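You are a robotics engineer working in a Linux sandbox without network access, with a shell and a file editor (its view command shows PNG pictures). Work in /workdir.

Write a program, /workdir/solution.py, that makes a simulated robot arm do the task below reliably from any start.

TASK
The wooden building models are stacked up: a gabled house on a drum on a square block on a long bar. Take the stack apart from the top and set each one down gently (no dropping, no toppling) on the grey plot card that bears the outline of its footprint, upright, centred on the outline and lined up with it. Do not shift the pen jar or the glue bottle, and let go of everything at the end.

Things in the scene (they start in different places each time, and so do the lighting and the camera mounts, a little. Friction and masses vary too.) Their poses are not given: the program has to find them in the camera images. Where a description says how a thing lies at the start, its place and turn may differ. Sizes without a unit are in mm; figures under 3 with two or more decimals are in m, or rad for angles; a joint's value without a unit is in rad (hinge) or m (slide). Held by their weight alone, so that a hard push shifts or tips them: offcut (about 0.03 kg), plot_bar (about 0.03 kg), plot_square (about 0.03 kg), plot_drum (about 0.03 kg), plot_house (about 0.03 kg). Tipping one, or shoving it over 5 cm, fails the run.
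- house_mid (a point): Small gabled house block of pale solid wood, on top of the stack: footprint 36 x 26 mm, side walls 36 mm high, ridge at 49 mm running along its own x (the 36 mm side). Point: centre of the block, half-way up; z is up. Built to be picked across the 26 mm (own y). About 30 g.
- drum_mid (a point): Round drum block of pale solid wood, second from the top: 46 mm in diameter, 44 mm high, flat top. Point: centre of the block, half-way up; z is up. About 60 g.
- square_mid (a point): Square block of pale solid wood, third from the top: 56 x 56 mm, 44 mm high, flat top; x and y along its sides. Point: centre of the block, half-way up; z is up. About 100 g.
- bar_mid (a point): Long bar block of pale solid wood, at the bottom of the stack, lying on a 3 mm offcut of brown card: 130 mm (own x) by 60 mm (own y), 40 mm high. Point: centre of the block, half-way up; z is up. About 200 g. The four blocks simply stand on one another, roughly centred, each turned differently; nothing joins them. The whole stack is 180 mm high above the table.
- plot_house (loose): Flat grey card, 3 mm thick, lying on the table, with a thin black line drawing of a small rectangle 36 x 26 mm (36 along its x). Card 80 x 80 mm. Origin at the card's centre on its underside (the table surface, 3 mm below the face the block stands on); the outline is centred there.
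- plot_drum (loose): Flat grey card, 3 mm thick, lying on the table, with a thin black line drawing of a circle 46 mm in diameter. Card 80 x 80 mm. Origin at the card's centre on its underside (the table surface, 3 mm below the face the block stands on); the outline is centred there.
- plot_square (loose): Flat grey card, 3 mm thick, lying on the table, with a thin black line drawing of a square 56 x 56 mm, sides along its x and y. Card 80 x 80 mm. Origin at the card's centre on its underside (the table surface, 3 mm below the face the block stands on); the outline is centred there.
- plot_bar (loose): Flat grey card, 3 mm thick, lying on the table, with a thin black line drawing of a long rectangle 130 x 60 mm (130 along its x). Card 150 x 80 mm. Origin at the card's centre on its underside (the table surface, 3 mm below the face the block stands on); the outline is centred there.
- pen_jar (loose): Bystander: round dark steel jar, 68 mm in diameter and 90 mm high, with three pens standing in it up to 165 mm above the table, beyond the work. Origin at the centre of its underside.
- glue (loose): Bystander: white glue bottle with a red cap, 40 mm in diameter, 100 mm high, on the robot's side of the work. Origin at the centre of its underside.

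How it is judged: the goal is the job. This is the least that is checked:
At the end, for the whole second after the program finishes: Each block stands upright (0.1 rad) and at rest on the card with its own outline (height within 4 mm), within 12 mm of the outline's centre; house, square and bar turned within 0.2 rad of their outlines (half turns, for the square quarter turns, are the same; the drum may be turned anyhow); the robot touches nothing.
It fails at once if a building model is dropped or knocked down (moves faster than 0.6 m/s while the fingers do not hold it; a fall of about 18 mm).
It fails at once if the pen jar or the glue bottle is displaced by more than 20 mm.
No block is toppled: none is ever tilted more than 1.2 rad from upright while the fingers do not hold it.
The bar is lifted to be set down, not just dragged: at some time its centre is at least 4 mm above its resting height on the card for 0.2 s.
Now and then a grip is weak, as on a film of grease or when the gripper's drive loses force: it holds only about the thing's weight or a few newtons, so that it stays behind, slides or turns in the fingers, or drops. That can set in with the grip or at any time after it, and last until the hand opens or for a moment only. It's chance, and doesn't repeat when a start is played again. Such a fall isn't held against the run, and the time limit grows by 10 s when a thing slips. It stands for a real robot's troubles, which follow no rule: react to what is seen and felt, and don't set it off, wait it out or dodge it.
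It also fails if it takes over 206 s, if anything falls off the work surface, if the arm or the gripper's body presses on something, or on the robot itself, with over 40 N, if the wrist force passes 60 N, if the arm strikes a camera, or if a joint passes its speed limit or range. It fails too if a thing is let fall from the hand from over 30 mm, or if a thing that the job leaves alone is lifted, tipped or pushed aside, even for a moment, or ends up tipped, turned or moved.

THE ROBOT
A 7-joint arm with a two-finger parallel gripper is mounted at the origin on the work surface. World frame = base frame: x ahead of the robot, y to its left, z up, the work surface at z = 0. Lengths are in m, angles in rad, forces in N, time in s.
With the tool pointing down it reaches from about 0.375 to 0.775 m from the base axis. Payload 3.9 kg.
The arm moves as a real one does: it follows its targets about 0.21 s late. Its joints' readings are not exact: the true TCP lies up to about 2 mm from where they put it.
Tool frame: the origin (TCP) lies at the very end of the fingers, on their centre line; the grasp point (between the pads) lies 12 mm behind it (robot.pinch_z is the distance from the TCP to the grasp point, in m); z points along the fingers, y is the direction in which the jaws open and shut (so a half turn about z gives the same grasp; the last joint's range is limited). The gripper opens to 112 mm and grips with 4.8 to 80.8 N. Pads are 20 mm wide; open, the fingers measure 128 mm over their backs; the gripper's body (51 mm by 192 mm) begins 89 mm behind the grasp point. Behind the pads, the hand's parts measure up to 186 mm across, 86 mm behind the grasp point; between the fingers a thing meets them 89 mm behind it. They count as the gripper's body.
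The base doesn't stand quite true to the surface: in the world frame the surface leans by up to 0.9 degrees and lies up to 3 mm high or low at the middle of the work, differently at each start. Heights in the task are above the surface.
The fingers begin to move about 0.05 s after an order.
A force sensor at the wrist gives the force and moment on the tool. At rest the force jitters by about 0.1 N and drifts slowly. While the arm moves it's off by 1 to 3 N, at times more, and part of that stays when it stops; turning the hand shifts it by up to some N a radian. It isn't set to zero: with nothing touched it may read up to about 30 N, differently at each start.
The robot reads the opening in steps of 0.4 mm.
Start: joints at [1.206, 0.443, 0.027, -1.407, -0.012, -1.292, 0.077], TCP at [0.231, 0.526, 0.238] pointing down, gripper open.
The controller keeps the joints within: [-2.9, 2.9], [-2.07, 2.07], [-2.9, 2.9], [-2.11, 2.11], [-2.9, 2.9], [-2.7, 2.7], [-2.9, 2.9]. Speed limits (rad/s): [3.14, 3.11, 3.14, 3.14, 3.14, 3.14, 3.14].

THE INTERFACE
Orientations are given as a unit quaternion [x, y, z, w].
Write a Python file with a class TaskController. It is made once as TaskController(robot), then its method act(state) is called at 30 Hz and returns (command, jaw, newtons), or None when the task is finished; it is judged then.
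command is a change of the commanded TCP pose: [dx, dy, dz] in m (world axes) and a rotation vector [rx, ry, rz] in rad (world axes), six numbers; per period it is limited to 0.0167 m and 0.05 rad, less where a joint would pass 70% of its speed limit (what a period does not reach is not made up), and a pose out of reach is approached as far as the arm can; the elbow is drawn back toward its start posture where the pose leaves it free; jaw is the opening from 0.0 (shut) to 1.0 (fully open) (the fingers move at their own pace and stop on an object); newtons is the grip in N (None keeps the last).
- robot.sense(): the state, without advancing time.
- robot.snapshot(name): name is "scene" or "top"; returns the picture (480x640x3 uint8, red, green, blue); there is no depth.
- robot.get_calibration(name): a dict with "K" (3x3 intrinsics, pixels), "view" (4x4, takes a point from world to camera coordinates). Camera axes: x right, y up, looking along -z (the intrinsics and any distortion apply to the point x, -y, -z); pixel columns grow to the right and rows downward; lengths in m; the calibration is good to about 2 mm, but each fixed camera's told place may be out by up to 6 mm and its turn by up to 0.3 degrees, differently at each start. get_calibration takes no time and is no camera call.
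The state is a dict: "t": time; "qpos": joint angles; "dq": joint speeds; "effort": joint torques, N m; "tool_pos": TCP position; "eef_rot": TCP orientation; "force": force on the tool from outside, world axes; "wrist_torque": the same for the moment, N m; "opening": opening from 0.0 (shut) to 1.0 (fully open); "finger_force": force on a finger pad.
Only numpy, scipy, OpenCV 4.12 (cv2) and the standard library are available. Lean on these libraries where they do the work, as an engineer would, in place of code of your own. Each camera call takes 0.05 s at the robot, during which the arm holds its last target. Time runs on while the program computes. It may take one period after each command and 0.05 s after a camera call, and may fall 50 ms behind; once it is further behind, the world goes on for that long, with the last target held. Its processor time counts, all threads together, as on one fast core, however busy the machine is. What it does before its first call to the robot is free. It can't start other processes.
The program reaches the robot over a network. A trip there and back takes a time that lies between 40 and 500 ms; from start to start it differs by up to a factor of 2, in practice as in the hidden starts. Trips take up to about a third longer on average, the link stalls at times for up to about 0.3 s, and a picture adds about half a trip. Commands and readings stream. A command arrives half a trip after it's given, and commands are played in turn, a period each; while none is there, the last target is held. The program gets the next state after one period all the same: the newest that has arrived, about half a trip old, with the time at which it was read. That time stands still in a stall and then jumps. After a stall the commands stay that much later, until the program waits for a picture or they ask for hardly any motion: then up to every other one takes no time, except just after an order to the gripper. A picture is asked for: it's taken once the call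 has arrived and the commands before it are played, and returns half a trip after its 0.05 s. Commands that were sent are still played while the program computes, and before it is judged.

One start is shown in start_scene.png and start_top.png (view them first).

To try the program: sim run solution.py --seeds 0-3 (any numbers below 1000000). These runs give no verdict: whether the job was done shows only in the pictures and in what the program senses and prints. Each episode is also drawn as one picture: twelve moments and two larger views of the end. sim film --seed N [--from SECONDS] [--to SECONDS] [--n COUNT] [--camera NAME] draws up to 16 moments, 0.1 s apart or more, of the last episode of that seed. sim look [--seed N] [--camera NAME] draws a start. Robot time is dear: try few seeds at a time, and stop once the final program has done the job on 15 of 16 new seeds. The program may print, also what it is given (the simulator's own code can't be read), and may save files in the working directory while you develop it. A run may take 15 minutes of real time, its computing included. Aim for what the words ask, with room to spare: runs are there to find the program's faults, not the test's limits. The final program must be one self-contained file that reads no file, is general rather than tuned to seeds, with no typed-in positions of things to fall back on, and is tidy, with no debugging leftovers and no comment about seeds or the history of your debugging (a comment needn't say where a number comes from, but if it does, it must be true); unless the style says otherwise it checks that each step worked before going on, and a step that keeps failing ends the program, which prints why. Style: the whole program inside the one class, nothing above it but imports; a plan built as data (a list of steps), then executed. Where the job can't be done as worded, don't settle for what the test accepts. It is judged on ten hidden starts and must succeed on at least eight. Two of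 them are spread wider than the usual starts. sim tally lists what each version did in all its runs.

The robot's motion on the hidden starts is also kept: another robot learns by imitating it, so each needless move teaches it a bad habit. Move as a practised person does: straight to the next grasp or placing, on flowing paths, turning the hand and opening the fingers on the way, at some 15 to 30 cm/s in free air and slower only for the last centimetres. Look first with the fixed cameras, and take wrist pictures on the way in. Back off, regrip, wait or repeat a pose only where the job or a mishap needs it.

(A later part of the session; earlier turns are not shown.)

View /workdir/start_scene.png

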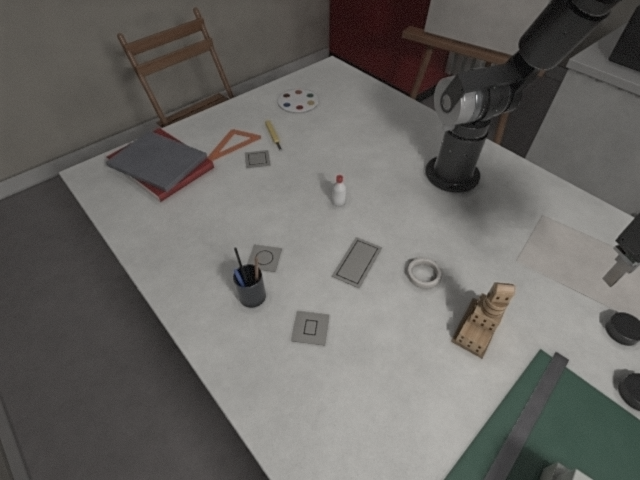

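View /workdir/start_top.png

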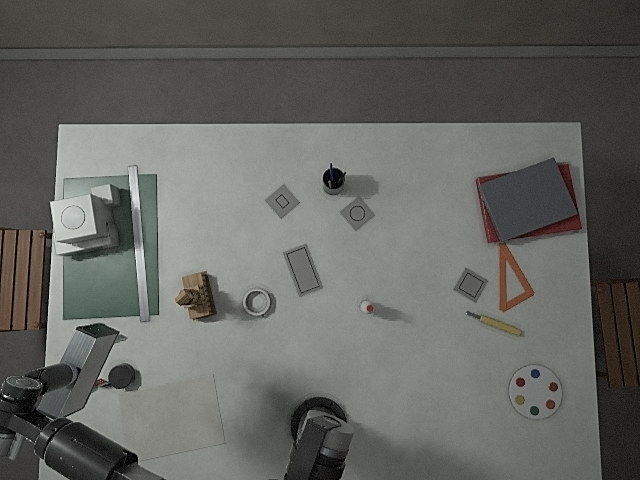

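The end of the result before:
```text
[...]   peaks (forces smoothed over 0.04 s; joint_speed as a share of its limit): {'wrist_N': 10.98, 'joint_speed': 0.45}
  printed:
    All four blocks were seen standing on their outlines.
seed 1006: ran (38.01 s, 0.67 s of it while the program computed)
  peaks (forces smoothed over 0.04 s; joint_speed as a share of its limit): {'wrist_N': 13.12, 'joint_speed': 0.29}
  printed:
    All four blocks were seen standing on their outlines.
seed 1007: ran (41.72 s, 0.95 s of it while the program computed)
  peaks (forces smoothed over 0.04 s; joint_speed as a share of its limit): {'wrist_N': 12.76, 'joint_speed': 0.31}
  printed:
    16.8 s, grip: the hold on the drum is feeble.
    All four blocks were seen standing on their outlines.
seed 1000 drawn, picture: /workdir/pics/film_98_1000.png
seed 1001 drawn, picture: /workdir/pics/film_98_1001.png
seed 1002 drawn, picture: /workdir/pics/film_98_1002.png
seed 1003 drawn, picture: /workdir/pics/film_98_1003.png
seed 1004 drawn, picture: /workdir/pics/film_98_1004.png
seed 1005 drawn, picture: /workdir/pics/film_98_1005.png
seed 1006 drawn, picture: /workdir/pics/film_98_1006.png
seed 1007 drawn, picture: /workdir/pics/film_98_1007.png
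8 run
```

```bash
cd /workdir; sim run solution.py --seeds 1008-1015 | grep -v drawn; python3 -c "
import cv2,glob,numpy as np
F=sorted(glob.glob('pics/film_*_10[01][0-9].png'),key=lambda f:f[-8:]);print(len(F))
for j in range(2):
  I=[cv2.imread(f)[675:] for f in F[j*8:j*8+8]];I=[np.hstack([cv2.resize(i[110:330,90:510],None,fx=1.4,fy=1.4,interpolation=cv2.INTER_CUBIC),cv2.resize(i[80:388,720:1160],None,fx=1,fy=1)]) for i in I]
  cv2.imwrite('/tmp/e%d.png'%j,np.clip(1.25*np.vstack([np.hstack(I[k:k+2]) for k in range(0,8,2)]),0,255).astype('uint8'))"
```

View /tmp/e0.png

View /tmp/e1.png

```text
seed 1008: ran (31.89 s, 0.92 s of it while the program computed)
  peaks (forces smoothed over 0.04 s; joint_speed as a share of its limit): {'wrist_N': 15.47, 'joint_speed': 0.28}
  printed:
    All four blocks were seen standing on their outlines.
seed 1009: ran (36.2 s, 0.64 s of it while the program computed)
  peaks (forces smoothed over 0.04 s; joint_speed as a share of its limit): {'wrist_N': 19.41, 'joint_speed': 0.3}
  printed:
    All four blocks were seen standing on their outlines.
seed 1010: ran (44.6 s, 1.49 s of it while the program computed)
  peaks (forces smoothed over 0.04 s; joint_speed as a share of its limit): {'wrist_N': 13.15, 'joint_speed': 0.25}
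  printed:
    6.0 s, grip: the fingers did not close squarely on the house.
    All four blocks were seen standing on their outlines.
seed 1011: ran (39.72 s, 0.7 s of it while the program computed)
  peaks (forces smoothed over 0.04 s; joint_speed as a share of its limit): {'wrist_N': 12.57, 'joint_speed': 0.28}
  printed:
    All four blocks were seen standing on their outlines.
seed 1012: ran (36.54 s, 0.73 s of it while the program computed)
  peaks (forces smoothed over 0.04 s; joint_speed as a share of its limit): {'wrist_N': 12.81, 'joint_speed': 0.46}
  printed:
    All four blocks were seen standing on their outlines.
seed 1013: ran (38.7 s, 0.92 s of it while the program computed)
  peaks (forces smoothed over 0.04 s; joint_speed as a share of its limit): {'wrist_N': 13.04, 'joint_speed': 0.39}
  printed:
    All four blocks were seen standing on their outlines.
seed 1014: ran (43.38 s, 1.48 s of it while the program computed)
  peaks (forces smoothed over 0.04 s; joint_speed as a share of its limit): {'wrist_N': 12.93, 'joint_speed': 0.42}
  printed:
    6.9 s, carry: the house slipped from the fingers.
    All four blocks were seen standing on their outlines.
seed 1015: ran (37.14 s, 0.78 s of it while the program computed)
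  peaks (forces smoothed over 0.04 s; joint_speed as a share of its limit): {'wrist_N': 12.27, 'joint_speed': 0.48}
  printed:
    All four blocks were seen standing on their outlines.
8 run
16
```

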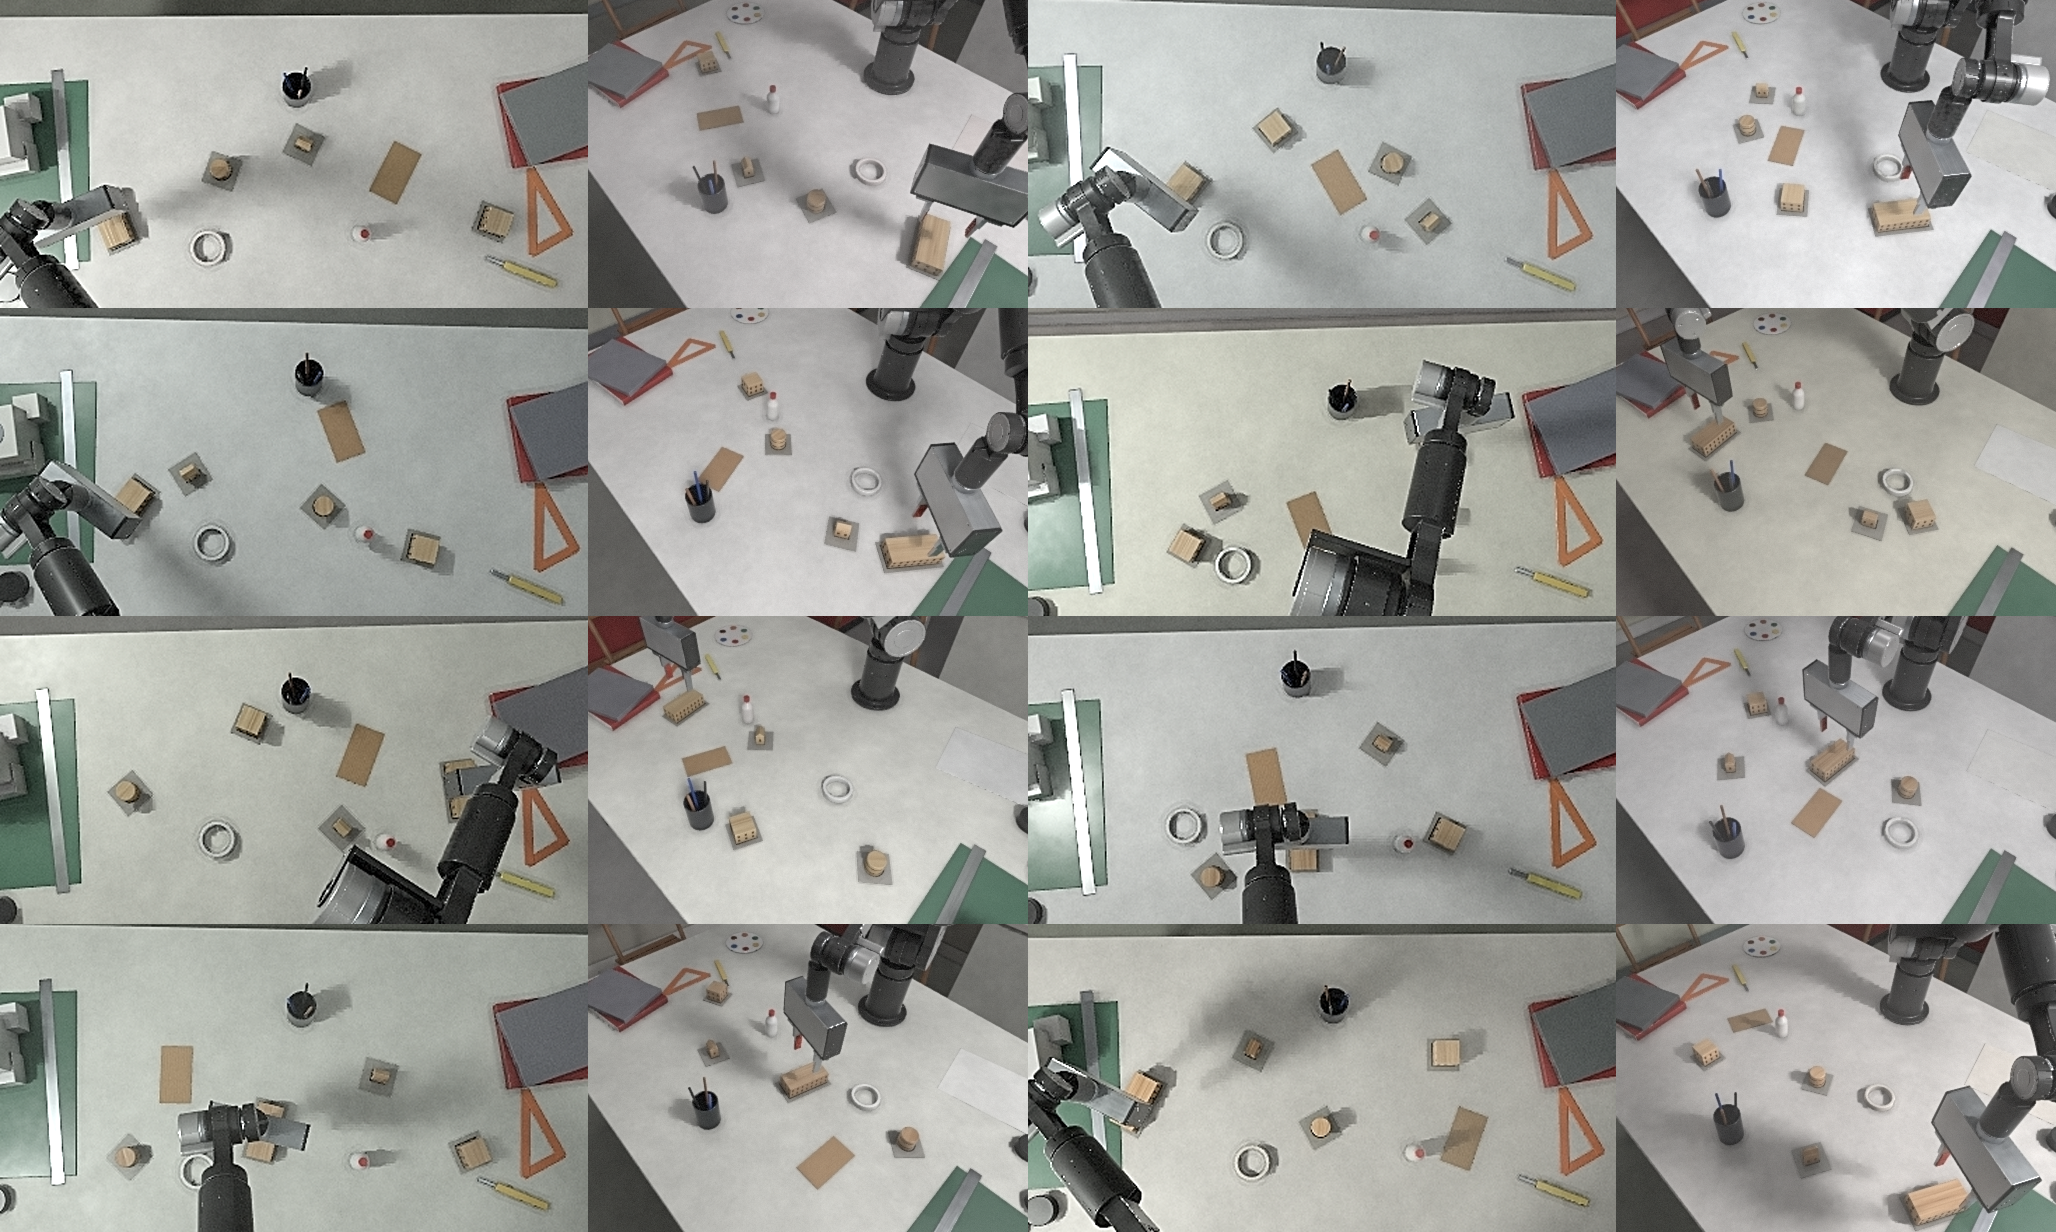

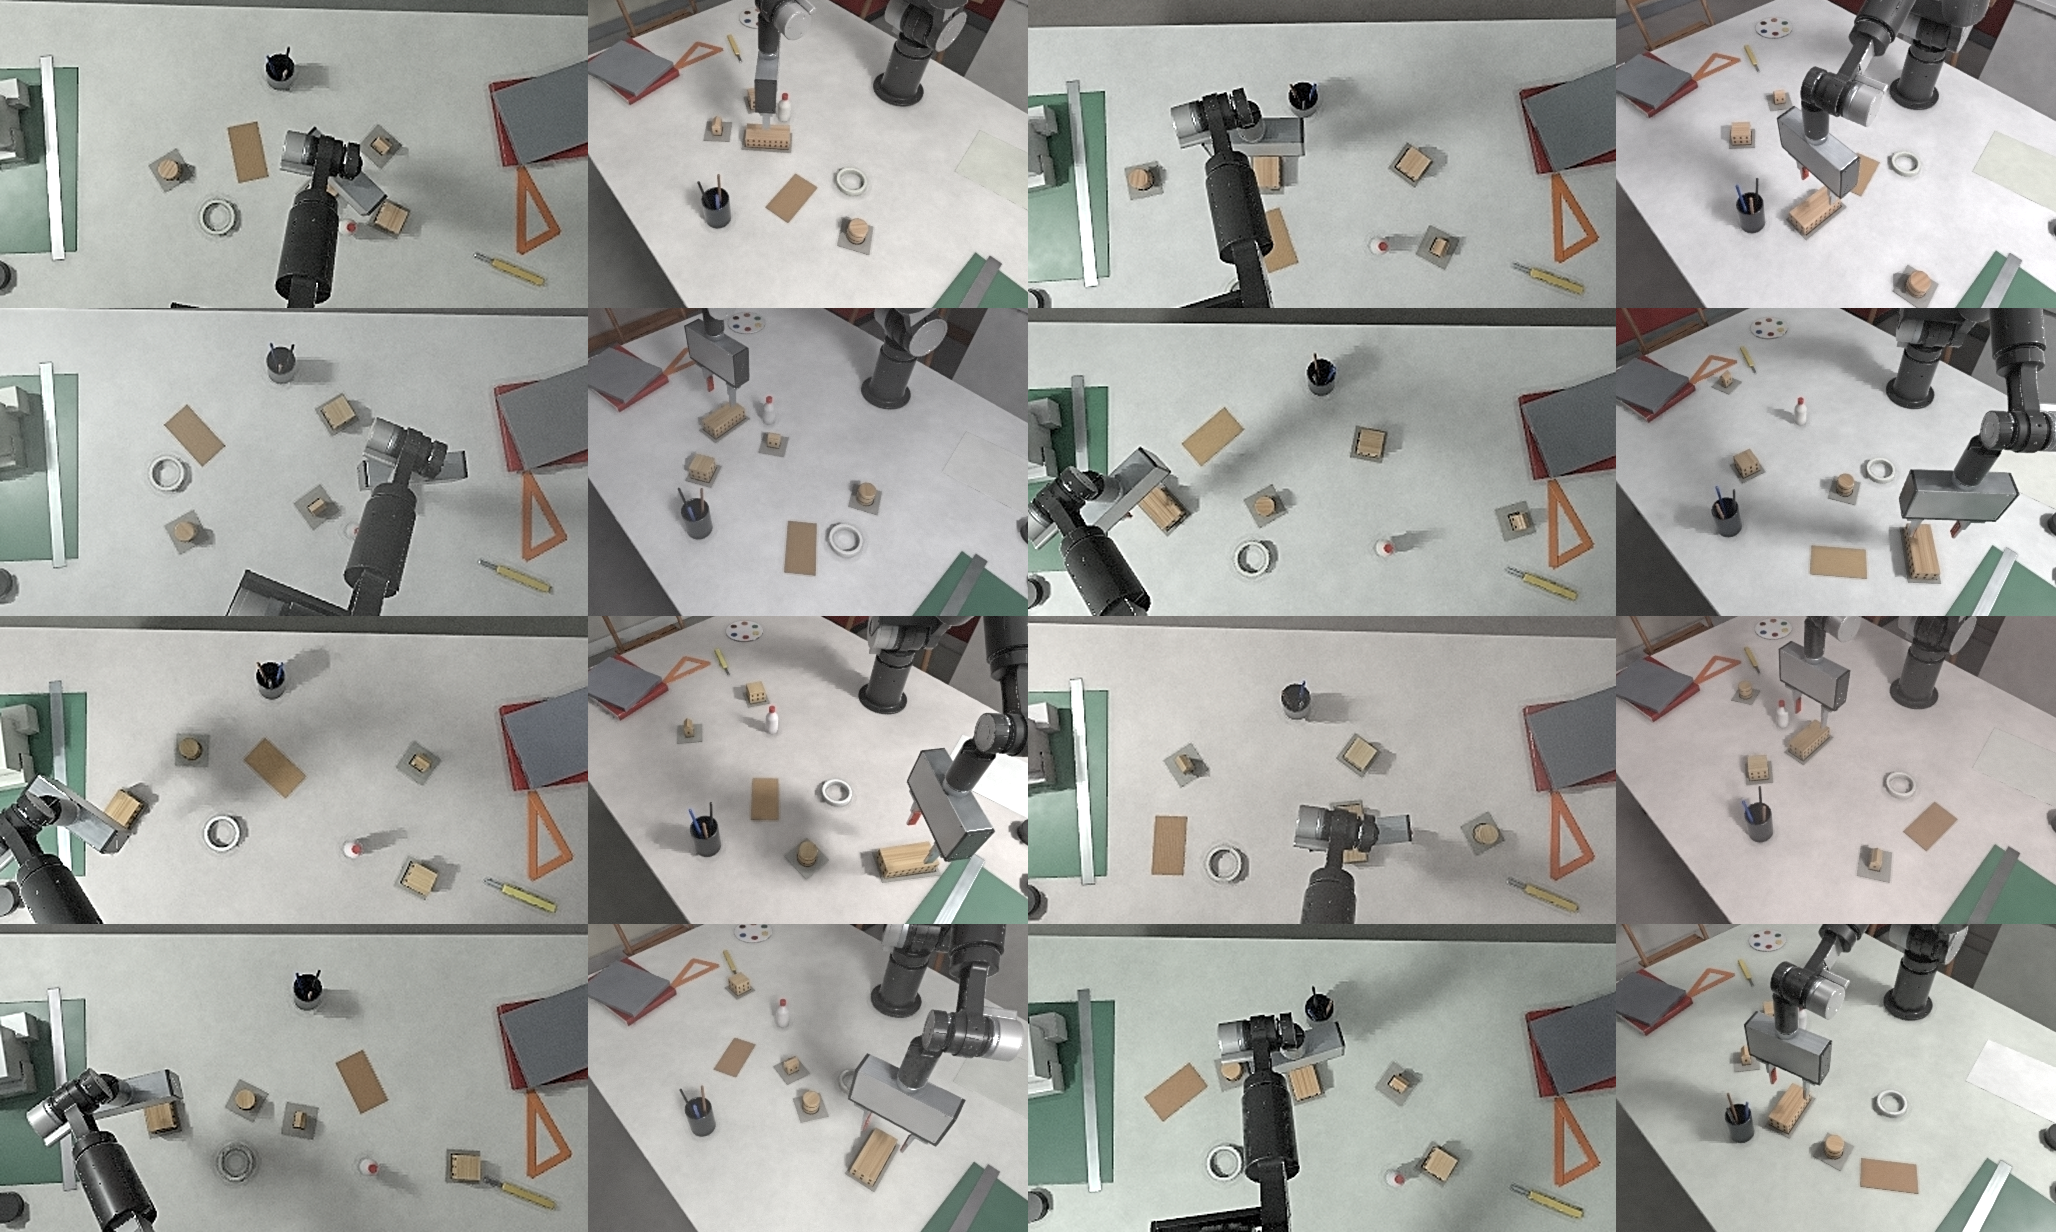

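```bash
cd /workdir; sim film --seed 1010 --from 3 --to 15 --n 12 --camera scene; sim film --seed 1014 --from 5 --to 9.4 --n 12 --camera scene; sim look --seed 1010 --camera scene; sim look --seed 1010 --camera top; sim tally | tail -40
```

```text
picture: /workdir/pics/part_0_1010.png
picture: /workdir/pics/part_1_1014.png
picture: /workdir/pics/look_12.png
picture: /workdir/pics/look_13.png
versions 1-8: 79 runs
version 9, dev/inject_square_8.py: 1 runs, on seeds 3; peak wrist force 20 N, highest fall 1 mm, largest shift of a thing to be left alone 0 mm
version 10, dev/inject_bar_40.py: 1 runs, on seeds 14; peak wrist force 11 N, highest fall 58 mm, largest shift of a thing to be left alone 0 mm
version 11, dev/inject_drum_40.py: 1 runs, on seeds 4; peak wrist force 12 N, highest fall 80 mm, largest shift of a thing to be left alone 0 mm
version 12, dev/inject_square_50.py: 1 runs, on seeds 13; peak wrist force 12 N, highest fall 60 mm, largest shift of a thing to be left alone 0 mm
version 13, dev/inject_house_45.py: 1 runs, on seeds 2; peak wrist force 12 N, highest fall 112 mm, largest shift of a thing to be left alone 0 mm
version 14, dev/inject_drum_27.py: 1 runs, on seeds 5; peak wrist force 48 N, highest fall 101 mm, largest shift of a thing to be left alone 4 mm
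version 15, dev/inject_square_28.py: 1 runs, on seeds 15; peak wrist force 13 N, highest fall 49 mm, largest shift of a thing to be left alone 0 mm
version 16, dev/inject_drum_21.py: 1 runs, on seeds 12; peak wrist force 15 N, highest fall 51 mm, largest shift of a thing to be left alone 0 mm
version 17, dev/inject_house_19.py: 1 runs, on seeds 9; peak wrist force 31 N, highest fall 115 mm, largest shift of a thing to be left alone 0 mm
version 18, dev/inject_drum_27.py: 1 runs, on seeds 5; peak wrist force 12 N, highest fall 106 mm, largest shift of a thing to be left alone 1 mm
version 19, dev/inject_house_19.py: 1 runs, on seeds 9; peak wrist force 25 N, highest fall 109 mm, largest shift of a thing to be left alone 0 mm
version 20, solution.py as it stands: 16 runs, on seeds 1000-1015; peak wrist force 19 N, highest fall 0 mm, largest shift of a thing to be left alone 2 mm
```

View /workdir/pics/part_0_1010.png

View /workdir/pics/part_1_1014.png

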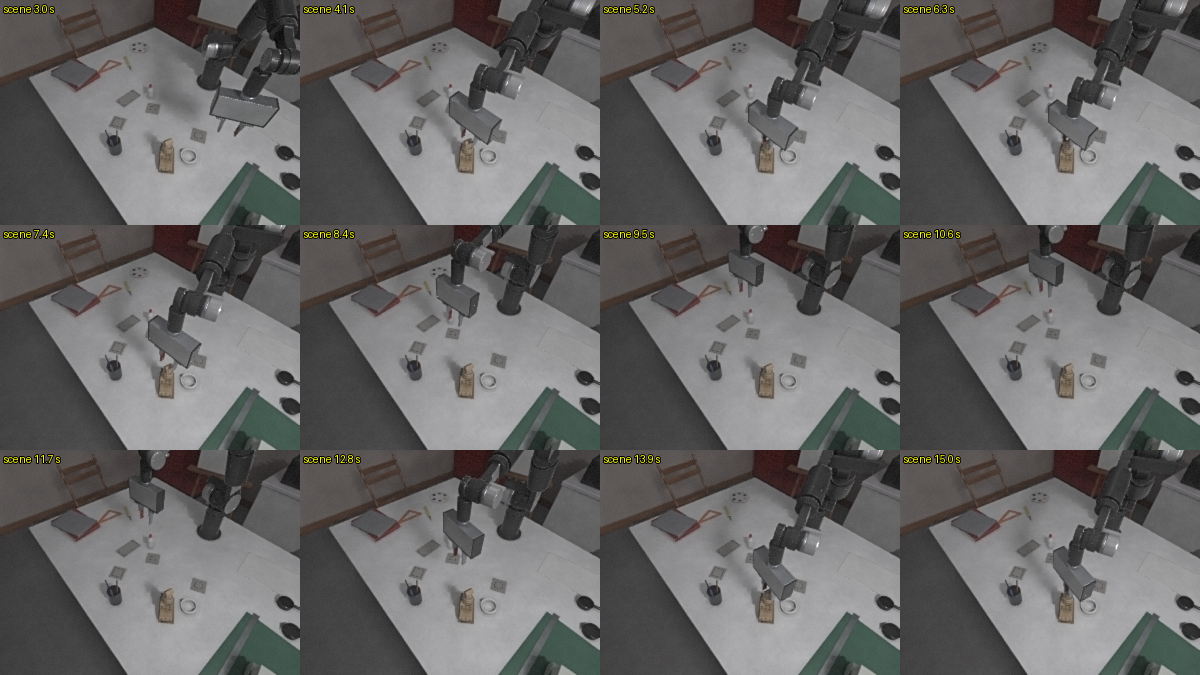

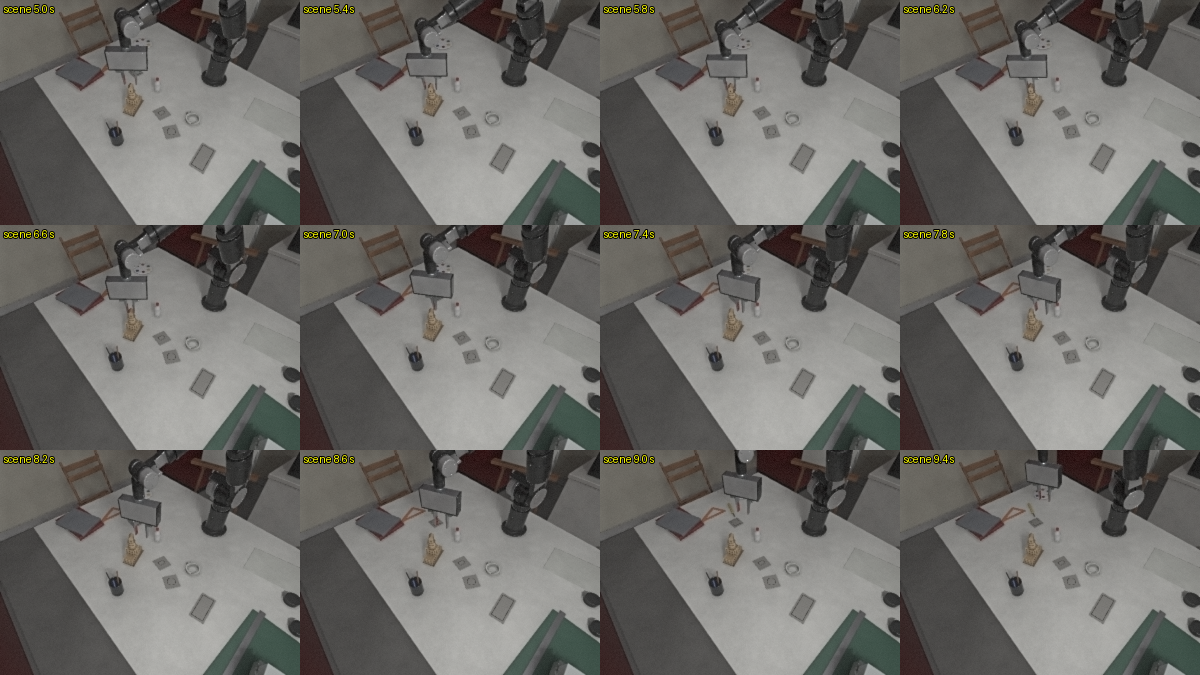

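```bash
cd /workdir; sim film --seed 1015 --from 0 --to 0.1 --n 1 --camera scene;  sim film --seed 1015 --from 0 --to 37 --n 2 --camera scene; python3 -c "
import cv2,glob
for f in sorted(glob.glob('pics/part_*1015*')): print(f,cv2.imread(f).shape)"; sim tally --help
```

```text
picture: /workdir/pics/part_2_1015.png
picture: /workdir/pics/part_3_1015.png
pics/part_2_1015.png (450, 1200, 3)
pics/part_3_1015.png (450, 1200, 3)
usage: sim tally [-h] [program]

positional arguments:
  program

options:
  -h, --help  show this help message and exit
```

```bash
cd /workdir; sim tally solution.py; sim tally dev/logged.py; python3 - <<'E'
import subprocess,cv2,numpy as np,re
T={1000:40.9,1001:36.9,1002:35.7,1003:34.8,1004:37.2,1005:33.3,1006:38,1007:41.7,1008:31.8,1009:36.1,1010:44.5,1011:39.7,1012:36.5,1013:38.6,1014:43.3,1015:37.1}
L=[]
for s,t in T.items():
    o=subprocess.run(f'sim film --seed {s} --from 0 --to {t} --n 2 --camera scene',shell=True,capture_output=True,text=True).stdout
    im=cv2.imread(o.split()[-1]);a,b=[im[:,i*600:i*600+600].astype('float32') for i in (0,1)]
    g=lambda x:cv2.GaussianBlur(x.mean(2),(0,0),.7)
    def shift(u,v,h):
        A,B=g(a)[v-h:v+h,u-h:u+h],g(b)[v-h:v+h,u-h:u+h]
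        try:
            c,W=cv2.findTransformECC(A,B,np.eye(2,3,dtype='float32'),cv2.MOTION_TRANSLATION);return '%.2fpx(c%.2f)'%(np.hypot(*W[:,2]),c)
        except cv2.error: return 'hidden'
    d=cv2.GaussianBlur(a.max(2),(0,0),7)[235:330,170:290];v,u=np.unravel_index(d.argmin(),d.shape)
    r=cv2.GaussianBlur(a[...,2]-a[...,1],(0,0),1.5)[140:200,285:345];gv,gu=np.unravel_index(r.argmax(),r.shape)
    print(s,'jar',shift(u+170,v+235,20),'glue',shift(gu+285,gv+146,11))
E
```

```text
versions 1-8: 79 runs
version 9, dev/inject_square_8.py: 1 runs, on seeds 3; peak wrist force 20 N, highest fall 1 mm, largest shift of a thing to be left alone 0 mm
version 10, dev/inject_bar_40.py: 1 runs, on seeds 14; peak wrist force 11 N, highest fall 58 mm, largest shift of a thing to be left alone 0 mm
version 11, dev/inject_drum_40.py: 1 runs, on seeds 4; peak wrist force 12 N, highest fall 80 mm, largest shift of a thing to be left alone 0 mm
version 12, dev/inject_square_50.py: 1 runs, on seeds 13; peak wrist force 12 N, highest fall 60 mm, largest shift of a thing to be left alone 0 mm
version 13, dev/inject_house_45.py: 1 runs, on seeds 2; peak wrist force 12 N, highest fall 112 mm, largest shift of a thing to be left alone 0 mm
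version 14, dev/inject_drum_27.py: 1 runs, on seeds 5; peak wrist force 48 N, highest fall 101 mm, largest shift of a thing to be left alone 4 mm
version 15, dev/inject_square_28.py: 1 runs, on seeds 15; peak wrist force 13 N, highest fall 49 mm, largest shift of a thing to be left alone 0 mm
version 16, dev/inject_drum_21.py: 1 runs, on seeds 12; peak wrist force 15 N, highest fall 51 mm, largest shift of a thing to be left alone 0 mm
version 17, dev/inject_house_19.py: 1 runs, on seeds 9; peak wrist force 31 N, highest fall 115 mm, largest shift of a thing to be left alone 0 mm
version 18, dev/inject_drum_27.py: 1 runs, on seeds 5; peak wrist force 12 N, highest fall 106 mm, largest shift of a thing to be left alone 1 mm
version 19, dev/inject_house_19.py: 1 runs, on seeds 9; peak wrist force 25 N, highest fall 109 mm, largest shift of a thing to be left alone 0 mm
version 20, solution.py as it stands: 16 runs, on seeds 1000-1015; peak wrist force 19 N, highest fall 0 mm, largest shift of a thing to be left alone 2 mm
versions 1-8: 79 runs
version 9, dev/inject_square_8.py: 1 runs, on seeds 3; peak wrist force 20 N, highest fall 1 mm, largest shift of a thing to be left alone 0 mm
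version 10, dev/inject_bar_40.py: 1 runs, on seeds 14; peak wrist force 11 N, highest fall 58 mm, largest shift of a thing to be left alone 0 mm
version 11, dev/inject_drum_40.py: 1 runs, on seeds 4; peak wrist force 12 N, highest fall 80 mm, largest shift of a thing to be left alone 0 mm
version 12, dev/inject_square_50.py: 1 runs, on seeds 13; peak wrist force 12 N, highest fall 60 mm, largest shift of a thing to be left alone 0 mm
version 13, dev/inject_house_45.py: 1 runs, on seeds 2; peak wrist force 12 N, highest fall 112 mm, largest shift of a thing to be left alone 0 mm
version 14, dev/inject_drum_27.py: 1 runs, on seeds 5; peak wrist force 48 N, highest fall 101 mm, largest shift of a thing to be left alone 4 mm
version 15, dev/inject_square_28.py: 1 runs, on seeds 15; peak wrist force 13 N, highest fall 49 mm, largest shift of a thing to be left alone 0 mm
version 16, dev/inject_drum_21.py: 1 runs, on seeds 12; peak wrist force 15 N, highest fall 51 mm, largest shift of a thing to be left alone 0 mm
version 17, dev/inject_house_19.py: 1 runs, on seeds 9; peak wrist force 31 N, highest fall 115 mm, largest shift of a thing to be left alone 0 mm
version 18, dev/inject_drum_27.py: 1 runs, on seeds 5; peak wrist force 12 N, highest fall 106 mm, largest shift of a thing to be left alone 1 mm
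version 19, dev/inject_house_19.py: 1 runs, on seeds 9; peak wrist force 25 N, highest fall 109 mm, largest shift of a thing to be left alone 0 mm
version 20, solution.py: 16 runs, on seeds 1000-1015; peak wrist force 19 N, highest fall 0 mm, largest shift of a thing to be left alone 2 mm
The program as it stands hasn't run.
1000 jar 0.10px(c0.99) glue 0.31px(c0.79)
1001 jar 0.03px(c1.00) glue 0.11px(c0.94)
1002 jar 0.23px(c0.99) glue 0.07px(c0.99)
1003 jar 0.20px(c0.98) glue 0.12px(c0.99)
1004 jar 0.13px(c1.00) glue 0.17px(c0.97)
1005 jar 0.01px(c1.00) glue 0.68px(c0.70)
1006 jar 0.02px(c1.00) glue 0.07px(c0.98)
1007 jar 0.28px(c0.95) glue 0.43px(c0.85)
1008 jar 0.02px(c1.00) glue 1.01px(c0.84)
1009 jar 0.57px(c0.97) glue hidden
1010 jar 0.04px(c1.00) glue 0.10px(c0.98)
1011 jar 0.37px(c0.95) glue 0.62px(c0.83)
1012 jar 0.21px(c0.98) glue 0.75px(c0.78)
1013 jar 0.00px(c1.00) glue 0.76px(c0.79)
1014 jar 0.02px(c1.00) glue 0.22px(c0.94)
1015 jar 0.27px(c0.94) glue hidden
```

```bash
cd /workdir; python3 - <<'E'
import subprocess,cv2,numpy as np
R=[]
for s,t,cam,(u,v) in ((1009,36.1,'scene',(255,292)),(1009,36.1,'top',(285,172)),(1015,37.1,'scene',(242,265))):
    o=subprocess.run(f'sim film --seed {s} --from 0 --to {t} --n 2 --camera {cam}',shell=True,capture_output=True,text=True).stdout
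    im=cv2.imread(o.split()[-1]);a,b=[im[v-40:v+40,i*600+u-40:i*600+u+40] for i in (0,1)]
    z=lambda x:cv2.resize(x,None,fx=6,fy=6,interpolation=cv2.INTER_CUBIC)
    R.append(np.hstack([z(a),z(b),z(np.clip(128+3*(b.astype(int)-a),0,255).astype('uint8'))]))
cv2.imwrite('/tmp/a.png',np.vstack(R))
E
sim film --seed 1009 --from 30.5 --to 35 --n 12 --camera top
```

View /tmp/a.png

```text
picture: /workdir/pics/part_23_1009.png
```

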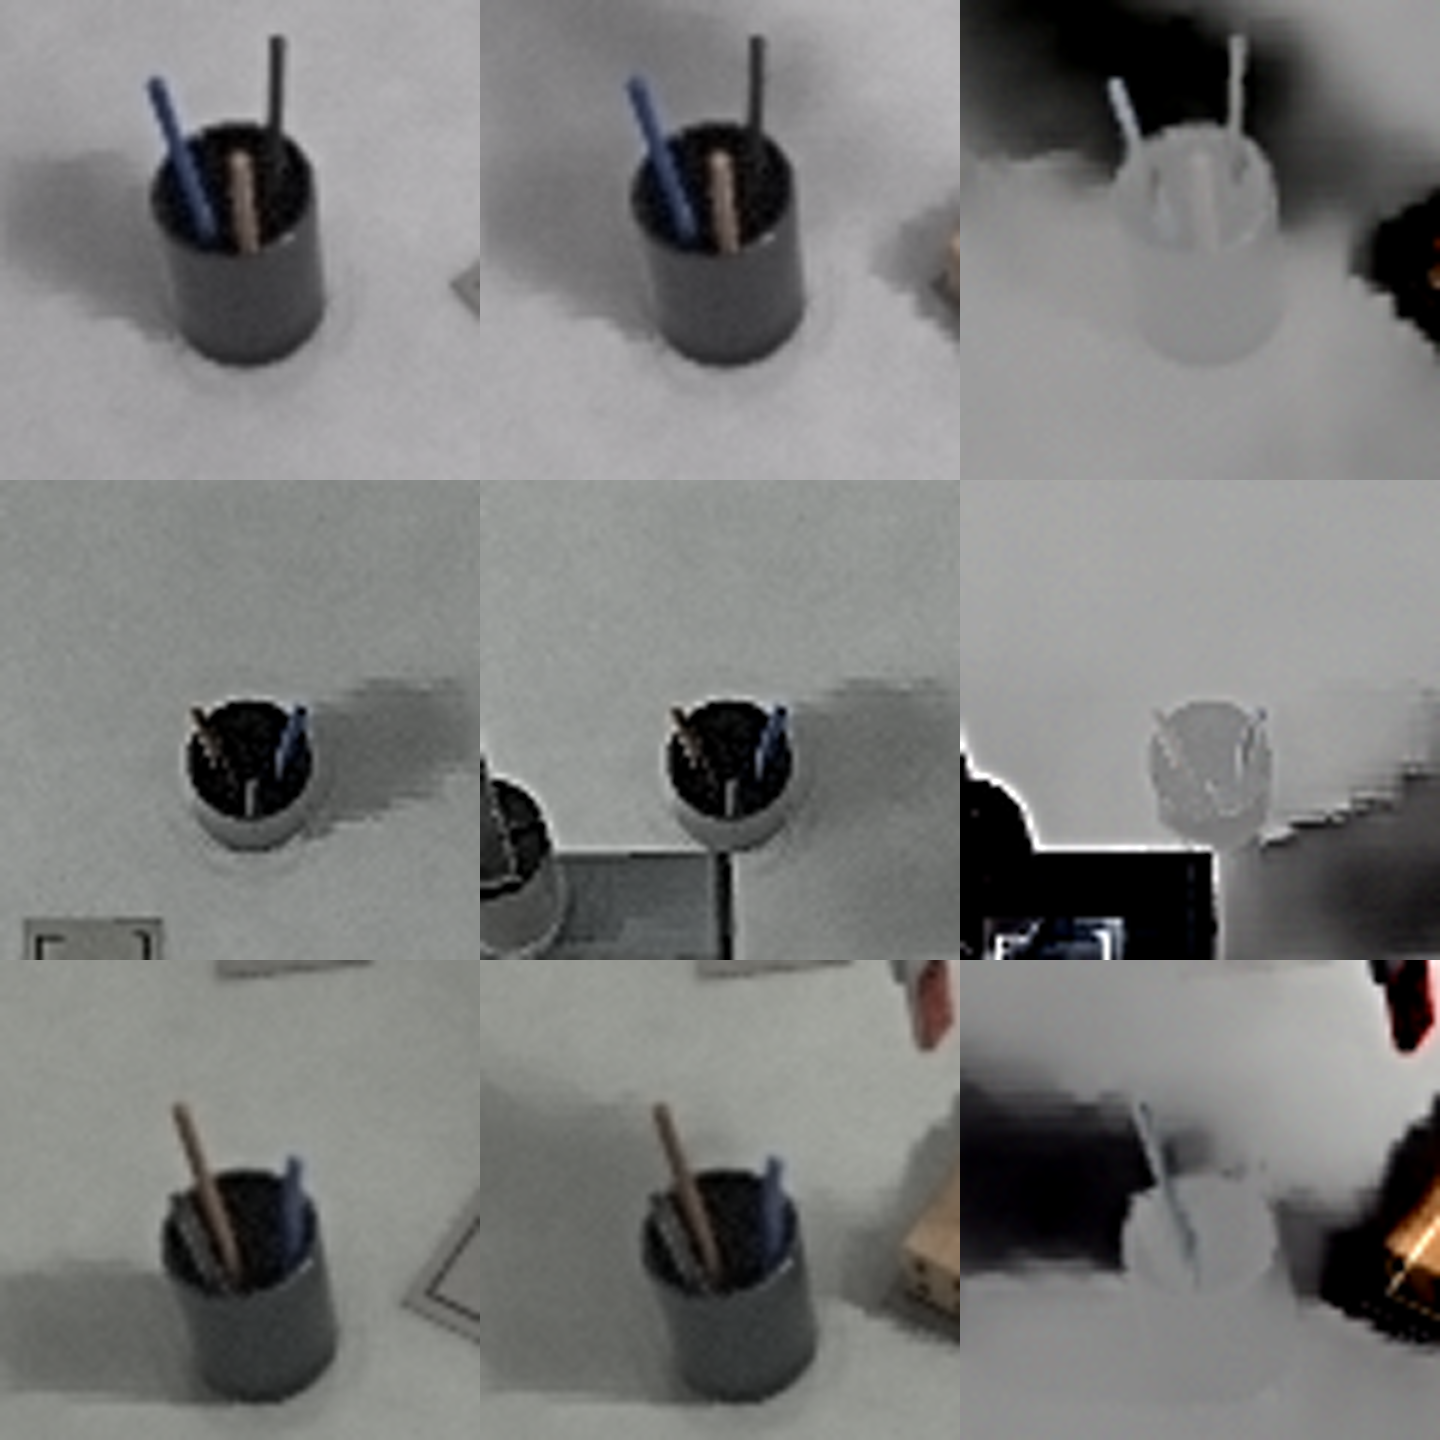

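```bash
cd /workdir; python3 - <<'E'
import cv2,numpy as np,glob
R=[]
for i,s in enumerate(range(1000,1016)):
    im=cv2.imread(f'pics/part_{4+i}_{s}.png');a,b=im[:,:600].astype('float32'),im[:,600:].astype('float32')
    r=cv2.GaussianBlur(a[...,2]-a[...,1],(0,0),1.5)[140:200,285:345];v,u=np.unravel_index(r.argmax(),r.shape);u+=285;v+=150
    z=lambda x:cv2.resize(np.clip(x[v-22:v+22,u-14:u+14],0,255).astype('uint8'),None,fx=6,fy=6,interpolation=cv2.INTER_CUBIC)
    R.append(np.hstack([z(a),z(b),z(128+3*(b-a))]))
cv2.imwrite('/tmp/a.png',np.vstack([np.hstack(R[k:k+4]) for k in range(0,16,4)]))
E
grep -n "^[^ ]" solution.py; grep -ciE "seed|debug|open\(" solution.py; wc -l solution.py
```

View /tmp/a.png

```text
1:import itertools
2:from collections import Counter, deque
3:from types import SimpleNamespace
5:import cv2
6:import numpy as np
7:from scipy.interpolate import make_interp_spline
8:from scipy.ndimage import gaussian_filter1d, map_coordinates, maximum_filter1d
9:from scipy.optimize import approx_fprime, least_squares, minimize
10:from scipy.spatial.transform import Rotation
11:from scipy.special import ndtr
14:class TaskController:
0
934 solution.py
```

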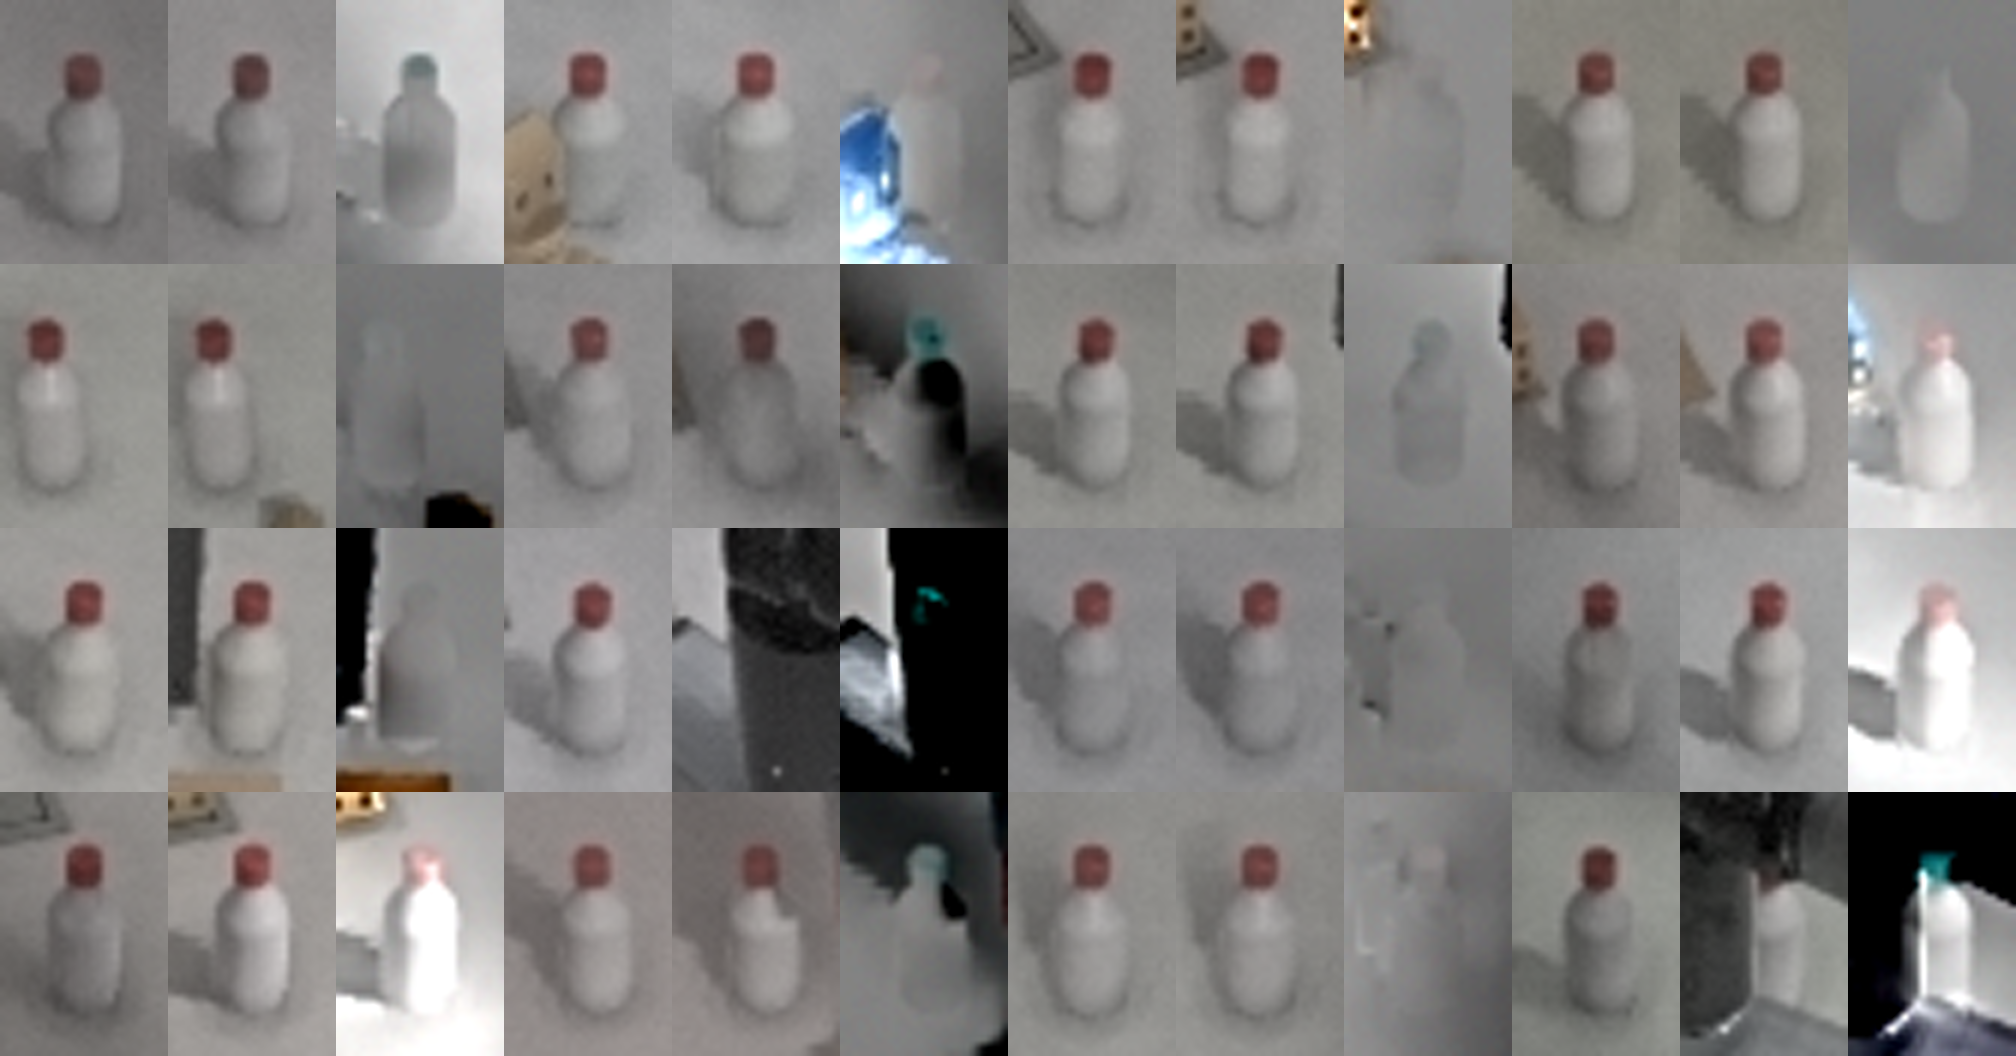

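```bash
cd /workdir && python3 -c "import ast;t=ast.parse(open('solution.py').read());print([type(n).__name__ for n in t.body])"; wc -l solution.py; sim tally | tail -30
```

```text
['Import', 'ImportFrom', 'ImportFrom', 'Import', 'Import', 'ImportFrom', 'ImportFrom', 'ImportFrom', 'ImportFrom', 'ImportFrom', 'ClassDef']
934 solution.py
versions 1-8: 79 runs
version 9, dev/inject_square_8.py: 1 runs, on seeds 3; peak wrist force 20 N, highest fall 1 mm, largest shift of a thing to be left alone 0 mm
version 10, dev/inject_bar_40.py: 1 runs, on seeds 14; peak wrist force 11 N, highest fall 58 mm, largest shift of a thing to be left alone 0 mm
version 11, dev/inject_drum_40.py: 1 runs, on seeds 4; peak wrist force 12 N, highest fall 80 mm, largest shift of a thing to be left alone 0 mm
version 12, dev/inject_square_50.py: 1 runs, on seeds 13; peak wrist force 12 N, highest fall 60 mm, largest shift of a thing to be left alone 0 mm
version 13, dev/inject_house_45.py: 1 runs, on seeds 2; peak wrist force 12 N, highest fall 112 mm, largest shift of a thing to be left alone 0 mm
version 14, dev/inject_drum_27.py: 1 runs, on seeds 5; peak wrist force 48 N, highest fall 101 mm, largest shift of a thing to be left alone 4 mm
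version 15, dev/inject_square_28.py: 1 runs, on seeds 15; peak wrist force 13 N, highest fall 49 mm, largest shift of a thing to be left alone 0 mm
version 16, dev/inject_drum_21.py: 1 runs, on seeds 12; peak wrist force 15 N, highest fall 51 mm, largest shift of a thing to be left alone 0 mm
version 17, dev/inject_house_19.py: 1 runs, on seeds 9; peak wrist force 31 N, highest fall 115 mm, largest shift of a thing to be left alone 0 mm
version 18, dev/inject_drum_27.py: 1 runs, on seeds 5; peak wrist force 12 N, highest fall 106 mm, largest shift of a thing to be left alone 1 mm
version 19, dev/inject_house_19.py: 1 runs, on seeds 9; peak wrist force 25 N, highest fall 109 mm, largest shift of a thing to be left alone 0 mm
version 20, solution.py as it stands: 16 runs, on seeds 1000-1015; peak wrist force 19 N, highest fall 0 mm, largest shift of a thing to be left alone 2 mm
```

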